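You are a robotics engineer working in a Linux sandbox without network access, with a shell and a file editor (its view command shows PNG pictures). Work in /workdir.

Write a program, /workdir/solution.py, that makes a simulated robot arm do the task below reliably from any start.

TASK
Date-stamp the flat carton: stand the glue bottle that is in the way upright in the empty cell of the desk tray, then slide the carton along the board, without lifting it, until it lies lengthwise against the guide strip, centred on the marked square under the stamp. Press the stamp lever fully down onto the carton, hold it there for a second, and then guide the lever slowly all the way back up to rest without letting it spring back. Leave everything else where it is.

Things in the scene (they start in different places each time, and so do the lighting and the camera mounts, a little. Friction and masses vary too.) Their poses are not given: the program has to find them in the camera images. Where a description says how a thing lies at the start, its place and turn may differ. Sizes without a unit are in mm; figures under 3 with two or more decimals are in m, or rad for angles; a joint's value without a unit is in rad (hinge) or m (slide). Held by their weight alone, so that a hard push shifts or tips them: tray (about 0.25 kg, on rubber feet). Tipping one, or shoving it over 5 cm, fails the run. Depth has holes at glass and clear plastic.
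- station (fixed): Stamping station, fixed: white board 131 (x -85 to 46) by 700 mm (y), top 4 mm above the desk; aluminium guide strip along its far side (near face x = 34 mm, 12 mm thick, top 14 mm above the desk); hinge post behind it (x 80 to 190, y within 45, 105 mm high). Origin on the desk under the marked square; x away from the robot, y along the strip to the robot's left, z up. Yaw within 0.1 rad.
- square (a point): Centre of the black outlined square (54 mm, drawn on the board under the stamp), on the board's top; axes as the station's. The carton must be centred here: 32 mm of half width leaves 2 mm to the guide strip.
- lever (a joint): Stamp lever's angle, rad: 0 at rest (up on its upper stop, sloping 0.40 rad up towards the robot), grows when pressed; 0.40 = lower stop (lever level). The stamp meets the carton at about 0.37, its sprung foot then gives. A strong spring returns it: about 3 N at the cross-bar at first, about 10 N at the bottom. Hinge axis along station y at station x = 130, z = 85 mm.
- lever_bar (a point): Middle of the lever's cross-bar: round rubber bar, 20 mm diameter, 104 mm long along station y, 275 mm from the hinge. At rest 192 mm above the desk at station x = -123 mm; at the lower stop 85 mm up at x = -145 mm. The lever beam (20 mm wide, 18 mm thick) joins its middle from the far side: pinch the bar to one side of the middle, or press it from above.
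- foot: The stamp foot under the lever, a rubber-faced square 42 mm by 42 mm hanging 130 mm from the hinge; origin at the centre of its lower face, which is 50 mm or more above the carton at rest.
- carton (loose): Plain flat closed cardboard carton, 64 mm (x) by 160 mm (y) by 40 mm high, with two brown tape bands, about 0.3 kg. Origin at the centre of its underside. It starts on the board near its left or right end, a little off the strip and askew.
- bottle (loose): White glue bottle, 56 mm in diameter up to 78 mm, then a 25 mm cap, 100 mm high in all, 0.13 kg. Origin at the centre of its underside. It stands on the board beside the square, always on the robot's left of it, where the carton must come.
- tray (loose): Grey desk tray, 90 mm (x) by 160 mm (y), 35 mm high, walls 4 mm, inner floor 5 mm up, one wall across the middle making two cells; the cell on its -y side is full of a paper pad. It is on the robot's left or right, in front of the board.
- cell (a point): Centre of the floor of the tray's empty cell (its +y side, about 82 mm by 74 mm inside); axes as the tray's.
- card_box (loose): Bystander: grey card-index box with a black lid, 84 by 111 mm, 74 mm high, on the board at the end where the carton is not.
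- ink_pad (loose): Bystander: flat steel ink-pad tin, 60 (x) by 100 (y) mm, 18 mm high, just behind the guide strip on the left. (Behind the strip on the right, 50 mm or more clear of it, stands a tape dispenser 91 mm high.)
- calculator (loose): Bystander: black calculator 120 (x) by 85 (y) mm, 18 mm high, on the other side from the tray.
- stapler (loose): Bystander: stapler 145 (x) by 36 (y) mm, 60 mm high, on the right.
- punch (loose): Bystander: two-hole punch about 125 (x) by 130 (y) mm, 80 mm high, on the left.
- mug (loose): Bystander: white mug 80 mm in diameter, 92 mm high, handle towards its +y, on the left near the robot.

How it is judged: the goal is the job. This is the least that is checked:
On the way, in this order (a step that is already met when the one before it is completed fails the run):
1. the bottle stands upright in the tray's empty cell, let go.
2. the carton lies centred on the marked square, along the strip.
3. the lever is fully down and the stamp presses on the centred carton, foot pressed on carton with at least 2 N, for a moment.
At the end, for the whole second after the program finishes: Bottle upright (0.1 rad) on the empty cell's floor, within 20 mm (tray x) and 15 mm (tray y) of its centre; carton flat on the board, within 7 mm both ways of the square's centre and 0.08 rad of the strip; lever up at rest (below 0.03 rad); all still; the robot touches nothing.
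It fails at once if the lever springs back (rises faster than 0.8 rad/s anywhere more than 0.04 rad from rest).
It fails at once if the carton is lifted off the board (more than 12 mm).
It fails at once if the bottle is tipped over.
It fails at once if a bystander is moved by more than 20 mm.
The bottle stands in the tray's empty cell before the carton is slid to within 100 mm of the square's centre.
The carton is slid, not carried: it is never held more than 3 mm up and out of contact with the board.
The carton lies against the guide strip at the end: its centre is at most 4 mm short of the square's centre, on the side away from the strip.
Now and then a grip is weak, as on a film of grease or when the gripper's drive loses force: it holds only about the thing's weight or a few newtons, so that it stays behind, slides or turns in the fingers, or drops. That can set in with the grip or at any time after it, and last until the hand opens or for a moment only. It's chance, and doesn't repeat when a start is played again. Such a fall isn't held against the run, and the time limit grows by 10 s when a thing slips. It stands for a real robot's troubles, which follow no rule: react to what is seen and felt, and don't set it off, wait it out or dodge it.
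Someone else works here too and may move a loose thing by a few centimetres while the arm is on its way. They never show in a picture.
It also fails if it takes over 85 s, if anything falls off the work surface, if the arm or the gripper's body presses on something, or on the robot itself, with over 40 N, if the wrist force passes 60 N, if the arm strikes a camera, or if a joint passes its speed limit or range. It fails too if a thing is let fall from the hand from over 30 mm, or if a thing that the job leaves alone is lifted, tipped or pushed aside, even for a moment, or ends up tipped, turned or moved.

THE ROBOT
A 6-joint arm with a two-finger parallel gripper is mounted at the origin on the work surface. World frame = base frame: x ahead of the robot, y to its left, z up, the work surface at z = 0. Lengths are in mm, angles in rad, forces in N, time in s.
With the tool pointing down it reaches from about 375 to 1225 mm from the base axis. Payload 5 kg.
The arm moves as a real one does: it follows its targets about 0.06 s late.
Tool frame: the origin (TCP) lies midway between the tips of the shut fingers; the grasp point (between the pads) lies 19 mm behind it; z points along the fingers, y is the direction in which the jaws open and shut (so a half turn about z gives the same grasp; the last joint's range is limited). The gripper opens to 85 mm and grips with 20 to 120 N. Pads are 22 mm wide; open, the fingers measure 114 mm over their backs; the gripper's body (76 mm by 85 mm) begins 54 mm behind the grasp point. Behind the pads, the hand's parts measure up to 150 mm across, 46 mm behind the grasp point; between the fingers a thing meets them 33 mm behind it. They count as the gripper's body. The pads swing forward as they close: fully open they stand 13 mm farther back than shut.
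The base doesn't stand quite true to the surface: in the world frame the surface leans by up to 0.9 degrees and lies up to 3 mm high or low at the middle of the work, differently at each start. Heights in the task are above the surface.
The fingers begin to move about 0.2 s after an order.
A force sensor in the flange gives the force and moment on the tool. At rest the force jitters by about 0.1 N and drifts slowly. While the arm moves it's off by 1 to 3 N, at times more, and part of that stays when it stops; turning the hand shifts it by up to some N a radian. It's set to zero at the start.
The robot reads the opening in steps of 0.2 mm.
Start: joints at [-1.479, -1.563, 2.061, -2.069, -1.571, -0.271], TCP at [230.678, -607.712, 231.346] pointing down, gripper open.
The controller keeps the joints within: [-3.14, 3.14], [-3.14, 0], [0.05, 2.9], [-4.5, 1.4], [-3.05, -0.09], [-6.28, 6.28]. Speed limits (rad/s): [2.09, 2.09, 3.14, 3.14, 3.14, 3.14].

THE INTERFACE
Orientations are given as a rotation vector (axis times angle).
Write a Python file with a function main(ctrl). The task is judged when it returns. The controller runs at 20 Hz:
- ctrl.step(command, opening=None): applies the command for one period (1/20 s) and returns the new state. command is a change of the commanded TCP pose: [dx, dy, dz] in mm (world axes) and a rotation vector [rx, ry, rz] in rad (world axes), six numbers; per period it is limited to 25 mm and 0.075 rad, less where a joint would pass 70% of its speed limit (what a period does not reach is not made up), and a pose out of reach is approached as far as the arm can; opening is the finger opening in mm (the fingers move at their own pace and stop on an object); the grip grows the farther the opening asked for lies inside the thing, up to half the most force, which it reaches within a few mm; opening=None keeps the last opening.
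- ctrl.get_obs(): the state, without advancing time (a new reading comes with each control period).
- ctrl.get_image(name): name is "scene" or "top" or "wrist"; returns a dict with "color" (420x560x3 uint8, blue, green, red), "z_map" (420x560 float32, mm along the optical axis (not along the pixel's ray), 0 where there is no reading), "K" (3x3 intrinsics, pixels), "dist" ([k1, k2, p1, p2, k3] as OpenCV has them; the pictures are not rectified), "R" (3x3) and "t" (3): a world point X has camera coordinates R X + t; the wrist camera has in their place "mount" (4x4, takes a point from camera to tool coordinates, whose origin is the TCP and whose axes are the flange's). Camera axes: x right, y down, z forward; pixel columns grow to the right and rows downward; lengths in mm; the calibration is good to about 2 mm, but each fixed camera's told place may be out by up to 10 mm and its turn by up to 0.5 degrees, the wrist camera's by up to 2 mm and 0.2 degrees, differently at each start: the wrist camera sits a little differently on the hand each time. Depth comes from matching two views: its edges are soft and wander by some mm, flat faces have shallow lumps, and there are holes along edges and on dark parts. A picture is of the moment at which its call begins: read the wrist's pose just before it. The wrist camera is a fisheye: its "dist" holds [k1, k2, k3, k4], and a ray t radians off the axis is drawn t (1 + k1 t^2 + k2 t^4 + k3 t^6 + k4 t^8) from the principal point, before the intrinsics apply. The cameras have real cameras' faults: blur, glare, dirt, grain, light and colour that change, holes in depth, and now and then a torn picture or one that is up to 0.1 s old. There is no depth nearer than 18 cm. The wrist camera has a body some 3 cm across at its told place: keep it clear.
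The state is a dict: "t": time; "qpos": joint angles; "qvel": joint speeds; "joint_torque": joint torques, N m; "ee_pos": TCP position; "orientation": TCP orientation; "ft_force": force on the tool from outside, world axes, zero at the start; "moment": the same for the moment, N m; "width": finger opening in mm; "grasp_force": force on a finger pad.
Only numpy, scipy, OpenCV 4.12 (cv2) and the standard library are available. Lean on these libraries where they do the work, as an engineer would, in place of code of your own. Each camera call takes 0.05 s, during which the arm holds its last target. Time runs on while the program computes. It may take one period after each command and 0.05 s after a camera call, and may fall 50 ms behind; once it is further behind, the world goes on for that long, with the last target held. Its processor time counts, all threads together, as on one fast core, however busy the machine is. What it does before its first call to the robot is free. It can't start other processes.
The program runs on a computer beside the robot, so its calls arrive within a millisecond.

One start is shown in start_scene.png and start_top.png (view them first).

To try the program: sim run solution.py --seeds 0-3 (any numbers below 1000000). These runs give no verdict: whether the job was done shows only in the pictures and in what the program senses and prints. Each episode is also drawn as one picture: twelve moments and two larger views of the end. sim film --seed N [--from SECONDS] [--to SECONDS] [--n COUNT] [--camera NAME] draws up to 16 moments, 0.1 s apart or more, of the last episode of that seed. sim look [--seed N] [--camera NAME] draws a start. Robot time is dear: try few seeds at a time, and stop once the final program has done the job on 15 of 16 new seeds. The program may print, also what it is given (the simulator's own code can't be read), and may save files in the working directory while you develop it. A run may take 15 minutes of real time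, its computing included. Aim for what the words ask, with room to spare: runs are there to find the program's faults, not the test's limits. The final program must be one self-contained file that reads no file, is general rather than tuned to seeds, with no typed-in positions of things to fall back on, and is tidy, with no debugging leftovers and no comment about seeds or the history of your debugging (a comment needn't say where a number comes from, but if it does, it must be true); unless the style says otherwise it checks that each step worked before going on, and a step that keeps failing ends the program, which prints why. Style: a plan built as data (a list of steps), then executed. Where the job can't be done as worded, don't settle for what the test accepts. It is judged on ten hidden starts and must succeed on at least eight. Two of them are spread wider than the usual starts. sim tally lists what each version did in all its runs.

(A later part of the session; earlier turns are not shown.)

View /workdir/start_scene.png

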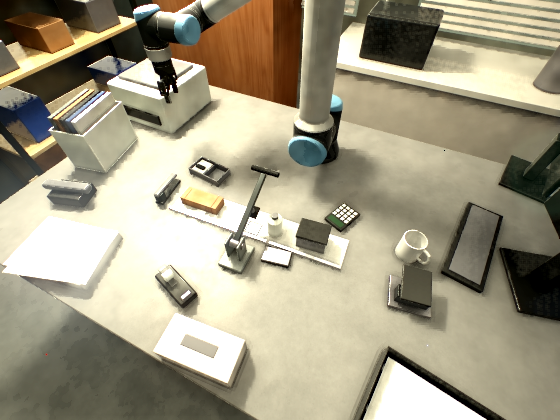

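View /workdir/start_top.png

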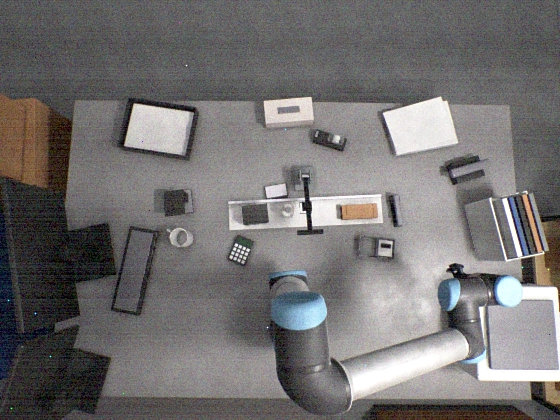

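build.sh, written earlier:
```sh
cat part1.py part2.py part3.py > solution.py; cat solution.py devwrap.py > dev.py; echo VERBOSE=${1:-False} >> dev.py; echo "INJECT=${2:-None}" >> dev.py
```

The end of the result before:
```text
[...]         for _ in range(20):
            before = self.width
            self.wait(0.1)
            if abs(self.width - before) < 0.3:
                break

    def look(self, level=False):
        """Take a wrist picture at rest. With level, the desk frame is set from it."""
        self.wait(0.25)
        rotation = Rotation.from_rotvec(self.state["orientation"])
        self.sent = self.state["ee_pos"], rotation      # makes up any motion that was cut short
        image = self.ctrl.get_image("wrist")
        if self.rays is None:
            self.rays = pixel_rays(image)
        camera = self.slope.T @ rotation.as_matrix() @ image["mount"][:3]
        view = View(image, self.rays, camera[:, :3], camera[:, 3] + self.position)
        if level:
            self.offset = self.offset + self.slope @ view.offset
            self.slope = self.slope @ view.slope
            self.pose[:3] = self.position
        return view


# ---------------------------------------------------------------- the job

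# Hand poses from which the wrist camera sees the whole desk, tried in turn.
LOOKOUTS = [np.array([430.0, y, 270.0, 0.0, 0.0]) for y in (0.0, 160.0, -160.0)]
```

```bash
cd /workdir; sim run solution.py --seeds 1000-1007
```

```text
seed 1000: ran (47.74 s, 0.29 s of it while the program computed)
  peaks (forces smoothed over 0.04 s; joint_speed as a share of its limit): {'wrist_N': 26.43, 'joint_speed': 0.53}; upsets: ['tray was moved 30 mm at 10.7 s']
  printed:
    Done. Bottle (2.1, 0.6) mm from the cell's centre; carton (0.7, 1.4) mm and 0.007 rad from the square.
seed 1001: ran (48.3 s, 0.2 s of it while the program computed)
  peaks (forces smoothed over 0.04 s; joint_speed as a share of its limit): {'wrist_N': 21.85, 'joint_speed': 0.46}; upsets: ['tray was moved 31 mm at 8.8 s']
  printed:
    Done. Bottle (0.8, -1.0) mm from the cell's centre; carton (1.3, -0.3) mm and -0.001 rad from the square.
seed 1002: ran (45.17 s, 0.22 s of it while the program computed)
  peaks (forces smoothed over 0.04 s; joint_speed as a share of its limit): {'wrist_N': 24.89, 'joint_speed': 0.53}
  printed:
    Done. Bottle (-1.1, -0.6) mm from the cell's centre; carton (0.6, -1.1) mm and 0.014 rad from the square.
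seed 1003: ran (48.5 s, 0.3 s of it while the program computed)
  peaks (forces smoothed over 0.04 s; joint_speed as a share of its limit): {'wrist_N': 22.89, 'joint_speed': 0.55}; upsets: ['tray was moved 34 mm at 11.2 s']
  printed:
    Done. Bottle (0.6, 0.7) mm from the cell's centre; carton (1.3, -1.5) mm and -0.005 rad from the square.
seed 1004: ran (50.63 s, 0.33 s of it while the program computed)
  peaks (forces smoothed over 0.04 s; joint_speed as a share of its limit): {'wrist_N': 25.73, 'joint_speed': 0.45}; upsets: ['tray was moved 32 mm at 11.5 s']
  printed:
    Done. Bottle (1.2, -0.4) mm from the cell's centre; carton (0.8, -1.6) mm and 0.009 rad from the square.
seed 1005: ran (45.76 s, 0.21 s of it while the program computed)
  peaks (forces smoothed over 0.04 s; joint_speed as a share of its limit): {'wrist_N': 26.41, 'joint_speed': 0.54}
  printed:
    Done. Bottle (0.8, 0.2) mm from the cell's centre; carton (0.7, -0.7) mm and -0.001 rad from the square.
seed 1006: ran (47.85 s, 0.3 s of it while the program computed)
  peaks (forces smoothed over 0.04 s; joint_speed as a share of its limit): {'wrist_N': 20.69, 'joint_speed': 0.58}; upsets: ['tray was moved 27 mm at 11.4 s']
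  printed:
    Done. Bottle (1.1, 2.0) mm from the cell's centre; carton (1.0, 0.2) mm and 0.013 rad from the square.
seed 1007: ran (49.31 s, 0.31 s of it while the program computed)
  peaks (forces smoothed over 0.04 s; joint_speed as a share of its limit): {'wrist_N': 22.22, 'joint_speed': 0.45}; upsets: ['tray was moved 19 mm at 11.3 s']
  printed:
    Done. Bottle (1.4, 0.9) mm from the cell's centre; carton (0.5, -0.8) mm and 0.011 rad from the square.
seed 1000 drawn, picture: /workdir/pics/film_36_1000.png
seed 1001 drawn, picture: /workdir/pics/film_36_1001.png
seed 1002 drawn, picture: /workdir/pics/film_36_1002.png
seed 1003 drawn, picture: /workdir/pics/film_36_1003.png
seed 1004 drawn, picture: /workdir/pics/film_36_1004.png
seed 1005 drawn, picture: /workdir/pics/film_36_1005.png
seed 1006 drawn, picture: /workdir/pics/film_36_1006.png
seed 1007 drawn, picture: /workdir/pics/film_36_1007.png
8 run
```

```bash
cd /workdir; cat > mont.py <<'E'
import cv2,numpy as np,sys,glob
rows=[]
for s in range(int(sys.argv[1]),int(sys.argv[2])+1):
    im=cv2.imread(sorted(glob.glob('pics/film_*_%d.png'%s))[-1])
    w=im[675:,:600]; t=im[675:,600:]
    a=cv2.resize(im[70:200,60:240],(415,300),interpolation=cv2.INTER_CUBIC); b=cv2.resize(im[520:650,960:1140],(415,300),interpolation=cv2.INTER_CUBIC)
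    c=cv2.resize(t[150:330,160:440],(467,300),interpolation=cv2.INTER_CUBIC); d=cv2.resize(w[40:340,100:500],(400,300))
    r=np.hstack([a,b,c,d]); cv2.putText(r,str(s),(5,22),0,0.8,(0,255,255),2); rows.append(r)
cv2.imwrite('a.png',np.vstack(rows[:4])); cv2.imwrite('b.png',np.vstack(rows[4:]))
E
python3 mont.py 1000 1007
```

View /workdir/a.png

View /workdir/b.png

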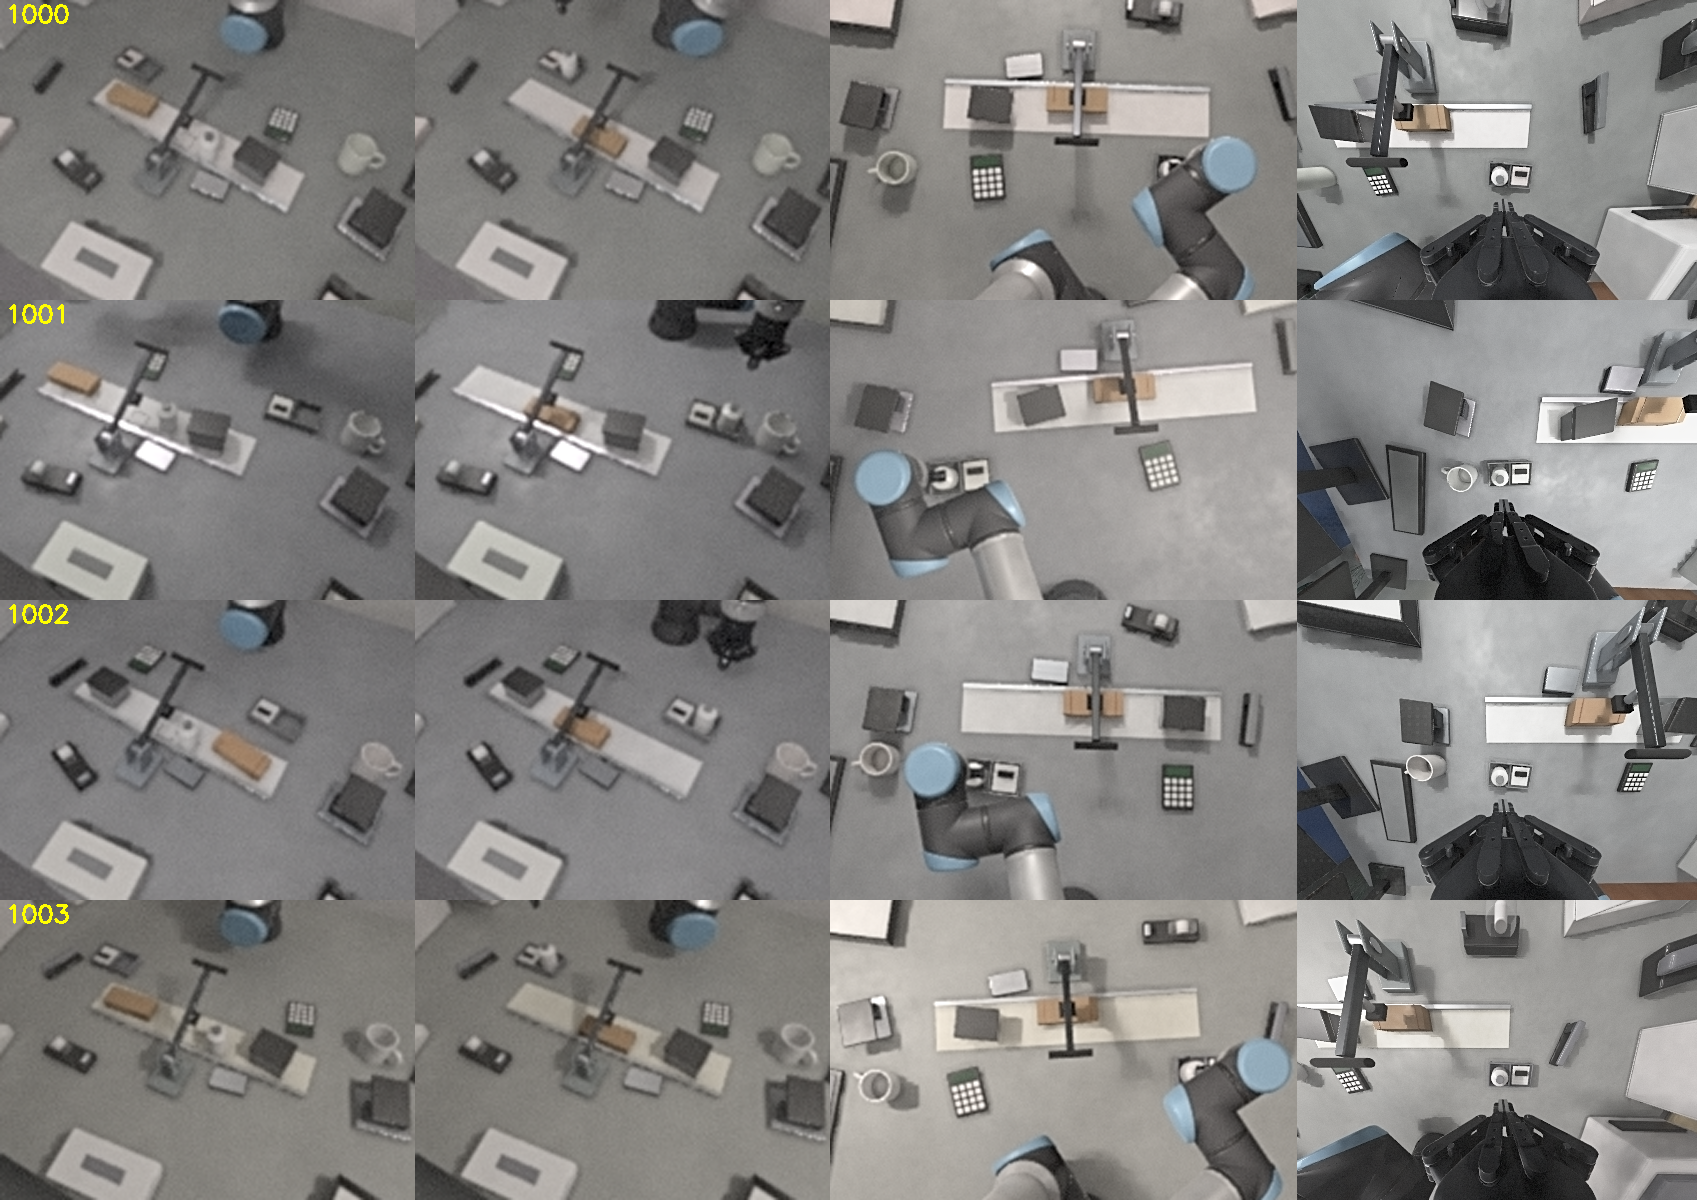

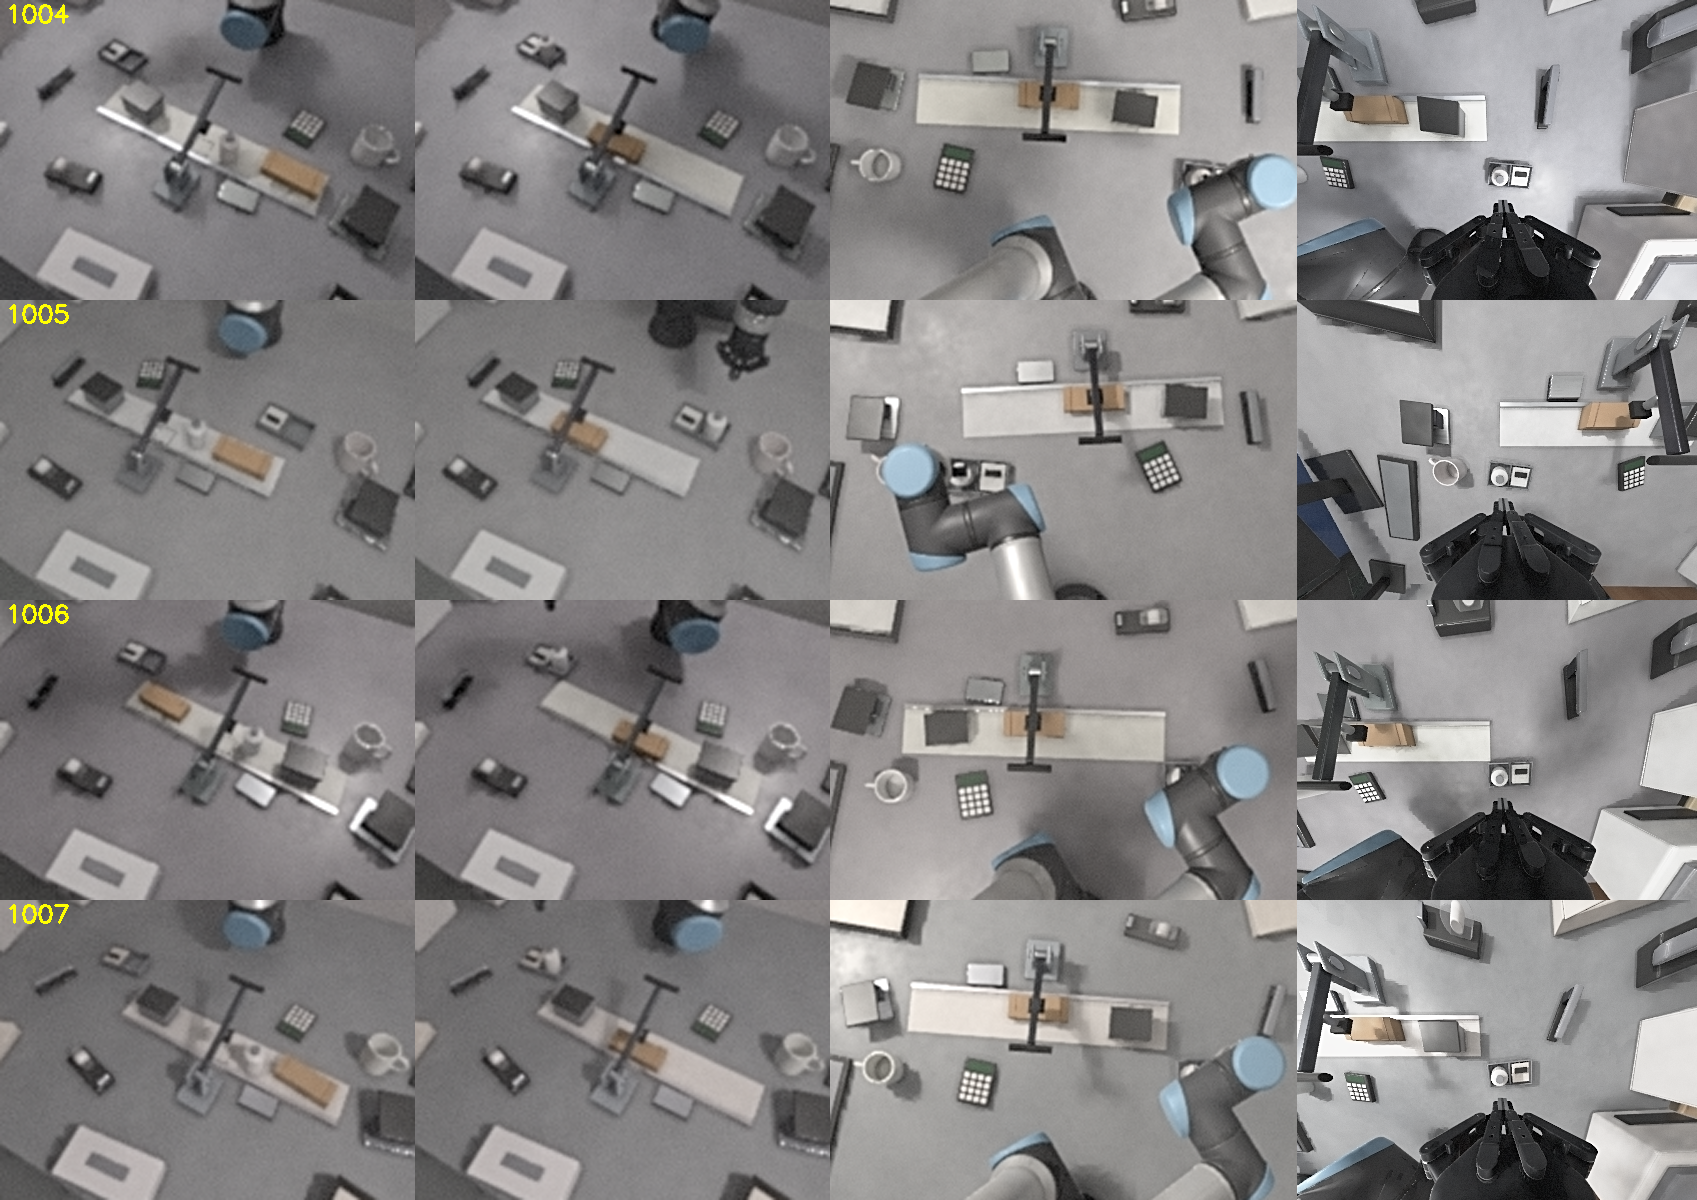

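```bash
cd /workdir; sim run solution.py --seeds 1008-1015 | grep -v drawn; python3 mont.py 1008 1015
```

View /workdir/a.png

View /workdir/b.png

```text
seed 1008: ran (49.19 s, 0.29 s of it while the program computed)
  peaks (forces smoothed over 0.04 s; joint_speed as a share of its limit): {'wrist_N': 25.33, 'joint_speed': 0.45}; upsets: ['tray was moved 19 mm at 11.1 s']
  printed:
    Done. Bottle (0.7, 1.5) mm from the cell's centre; carton (0.7, -1.6) mm and 0.005 rad from the square.
seed 1009: ran (46.39 s, 0.24 s of it while the program computed)
  peaks (forces smoothed over 0.04 s; joint_speed as a share of its limit): {'wrist_N': 21.53, 'joint_speed': 0.56}; upsets: ['tray was moved 32 mm at 6.4 s']
  printed:
    Done. Bottle (-1.4, 0.9) mm from the cell's centre; carton (-0.1, -0.5) mm and 0.016 rad from the square.
seed 1010: ran (45.13 s, 0.23 s of it while the program computed)
  peaks (forces smoothed over 0.04 s; joint_speed as a share of its limit): {'wrist_N': 25.65, 'joint_speed': 0.58}
  printed:
    Done. Bottle (1.5, -0.3) mm from the cell's centre; carton (0.1, 0.5) mm and -0.003 rad from the square.
seed 1011: ran (47.71 s, 0.26 s of it while the program computed)
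  peaks (forces smoothed over 0.04 s; joint_speed as a share of its limit): {'wrist_N': 26.41, 'joint_speed': 0.5}; upsets: ['tray was moved 32 mm at 10.7 s']
  printed:
    Done. Bottle (1.9, 0.3) mm from the cell's centre; carton (1.3, -1.2) mm and 0.001 rad from the square.
seed 1012: ran (46.35 s, 0.25 s of it while the program computed)
  peaks (forces smoothed over 0.04 s; joint_speed as a share of its limit): {'wrist_N': 23.32, 'joint_speed': 0.5}
  printed:
    Done. Bottle (-0.1, 1.6) mm from the cell's centre; carton (1.2, -0.7) mm and -0.002 rad from the square.
seed 1013: ran (53.84 s, 0.39 s of it while the program computed)
  peaks (forces smoothed over 0.04 s; joint_speed as a share of its limit): {'wrist_N': 26.27, 'joint_speed': 0.46}; upsets: ['tray was moved 30 mm at 15.7 s']
  printed:
    7.7 s: 'carry bottle' failed: the bottle is not in the hand
    Done. Bottle (2.0, 1.2) mm from the cell's centre; carton (0.3, -0.9) mm and 0.003 rad from the square.
seed 1014: ran (46.0 s, 0.25 s of it while the program computed)
  peaks (forces smoothed over 0.04 s; joint_speed as a share of its limit): {'wrist_N': 26.9, 'joint_speed': 0.6}
  printed:
    Done. Bottle (-1.2, 0.7) mm from the cell's centre; carton (1.1, -1.1) mm and 0.005 rad from the square.
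seed 1015: ran (45.94 s, 0.24 s of it while the program computed)
  peaks (forces smoothed over 0.04 s; joint_speed as a share of its limit): {'wrist_N': 20.1, 'joint_speed': 0.47}; upsets: ['tray was moved 29 mm at 8.4 s']
  printed:
    Done. Bottle (-0.5, -1.9) mm from the cell's centre; carton (1.4, 1.0) mm and -0.003 rad from the square.
8 run
```

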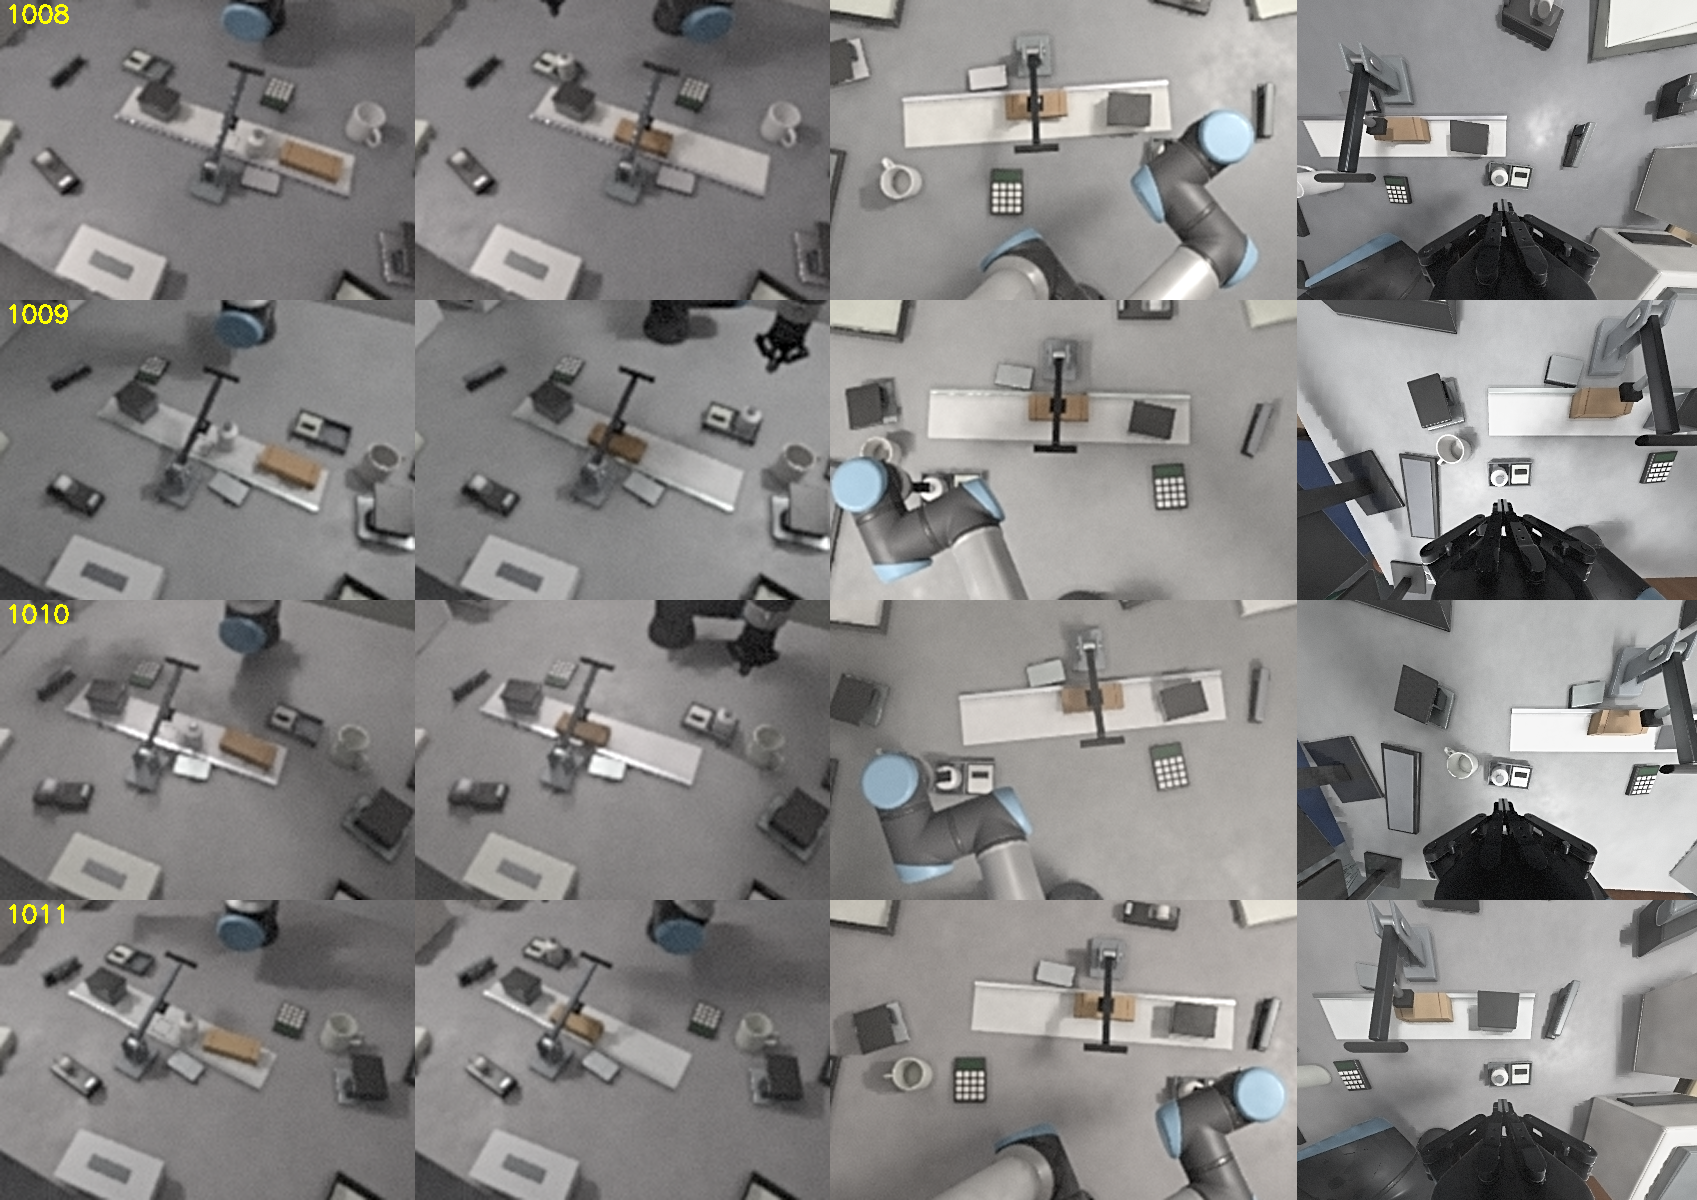

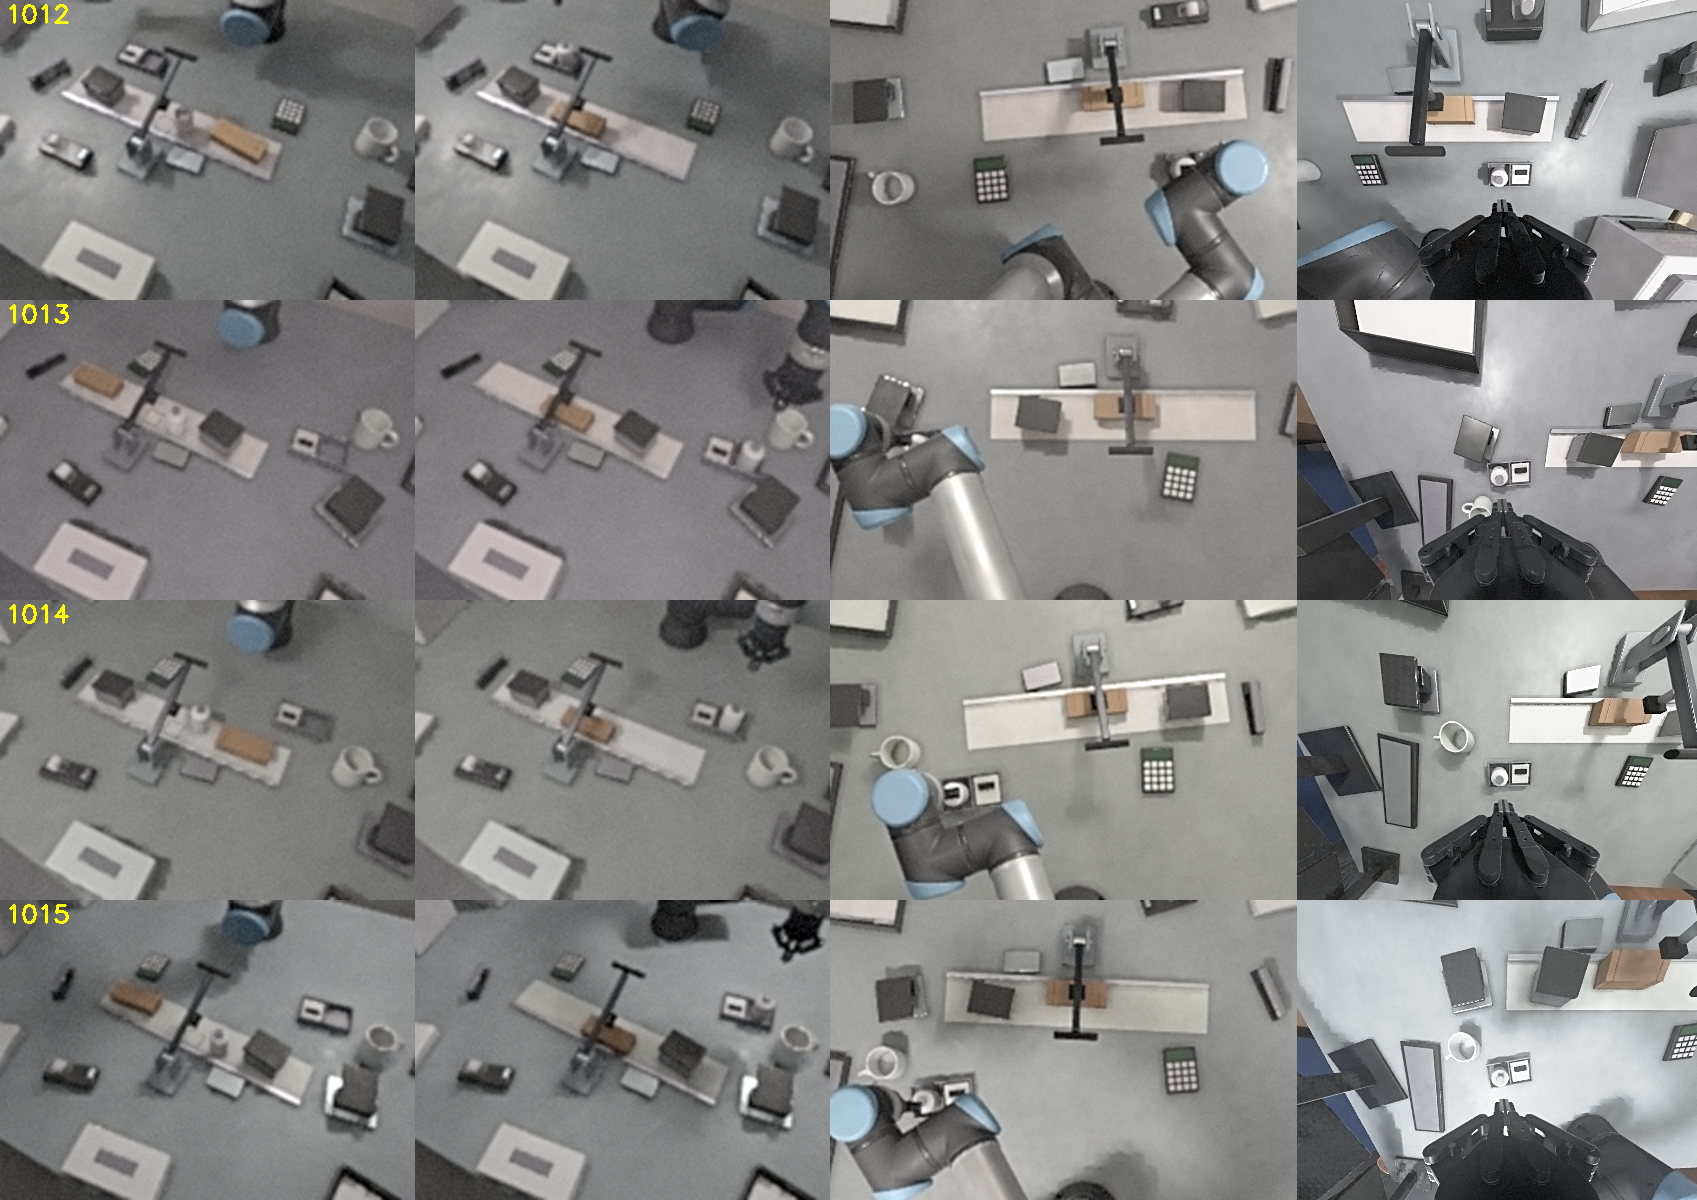

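```bash
cd /workdir; sim film --seed 1013 --from 7.0 --to 8.4 --n 8 --camera wrist; sim tally; mkdir -p dev; mv part?.py dev.py devwrap.py build.sh cap?.py dv.py off.py t1.py tr.py summ.py routes.py mont.py a.png b.png data dev/; rm -rf __pycache__; grep -nE "seed|open\(|pickle|dbg" solution.py; wc -l solution.py; ls; ls pics | grep part
```

```text
picture: /workdir/pics/part_1_1013.png
version 1, cap0.py: 2 runs, on seeds 0-1; peak wrist force 0 N, highest fall 0 mm, largest shift of a thing to be left alone 0 mm
version 2, cap1.py: 4 runs, on seeds 9-12; peak wrist force 2 N, highest fall 0 mm, largest shift of a thing to be left alone 0 mm
version 3, dev.py: 1 runs, on seeds 0; peak wrist force 15 N, highest fall 0 mm, largest shift of a thing to be left alone 0 mm
version 4, dev.py: 1 runs, on seeds 1; peak wrist force 24 N, highest fall 0 mm, largest shift of a thing to be left alone 0 mm
version 5, dev.py: 6 runs, on seeds 2-7; peak wrist force 26 N, highest fall 0 mm, largest shift of a thing to be left alone 0 mm
version 6, dev.py: 8 runs, on seeds 8-15; peak wrist force 27 N, highest fall 0 mm, largest shift of a thing to be left alone 0 mm
version 7, dev.py: 2 runs, on seeds 16-17; peak wrist force 27 N, highest fall 37 mm, largest shift of a thing to be left alone 0 mm
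version 8, dev.py: 1 runs, on seeds 18; peak wrist force 24 N, highest fall 8 mm, largest shift of a thing to be left alone 0 mm
version 9, dev.py: 1 runs, on seeds 12; peak wrist force 26 N, highest fall 0 mm, largest shift of a thing to be left alone 0 mm
version 10, dev.py: 1 runs, on seeds 7; peak wrist force 24 N, highest fall 31 mm, largest shift of a thing to be left alone 0 mm
version 11, dev.py: 1 runs, on seeds 3; peak wrist force 24 N, highest fall 0 mm, largest shift of a thing to be left alone 0 mm
version 12, solution.py as it stands: 16 runs, on seeds 1000-1015; peak wrist force 27 N, highest fall 0 mm, largest shift of a thing to be left alone 0 mm
974 solution.py
dev
pics
solution.py
start_scene.png
start_top.png
part_0_16.png
part_1_1013.png
```

View /workdir/pics/part_1_1013.png

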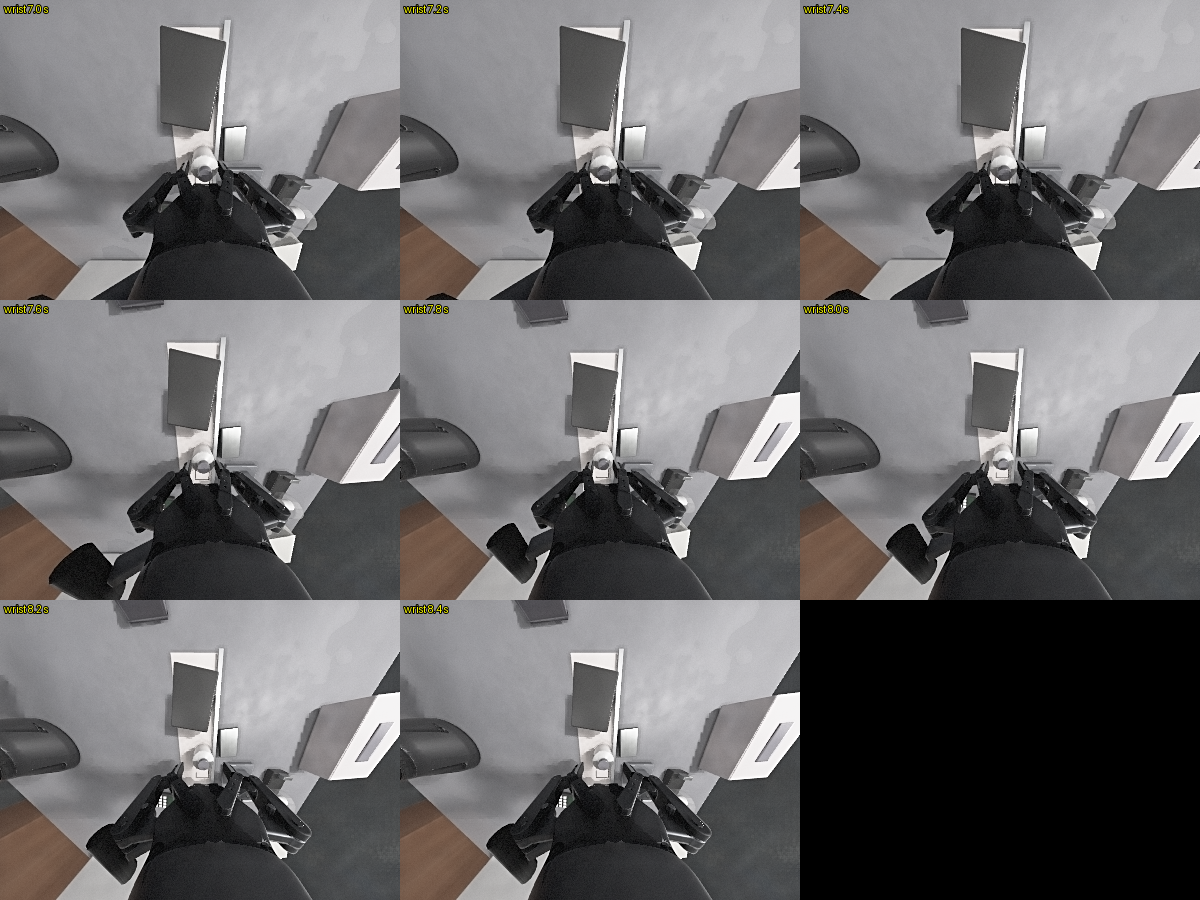

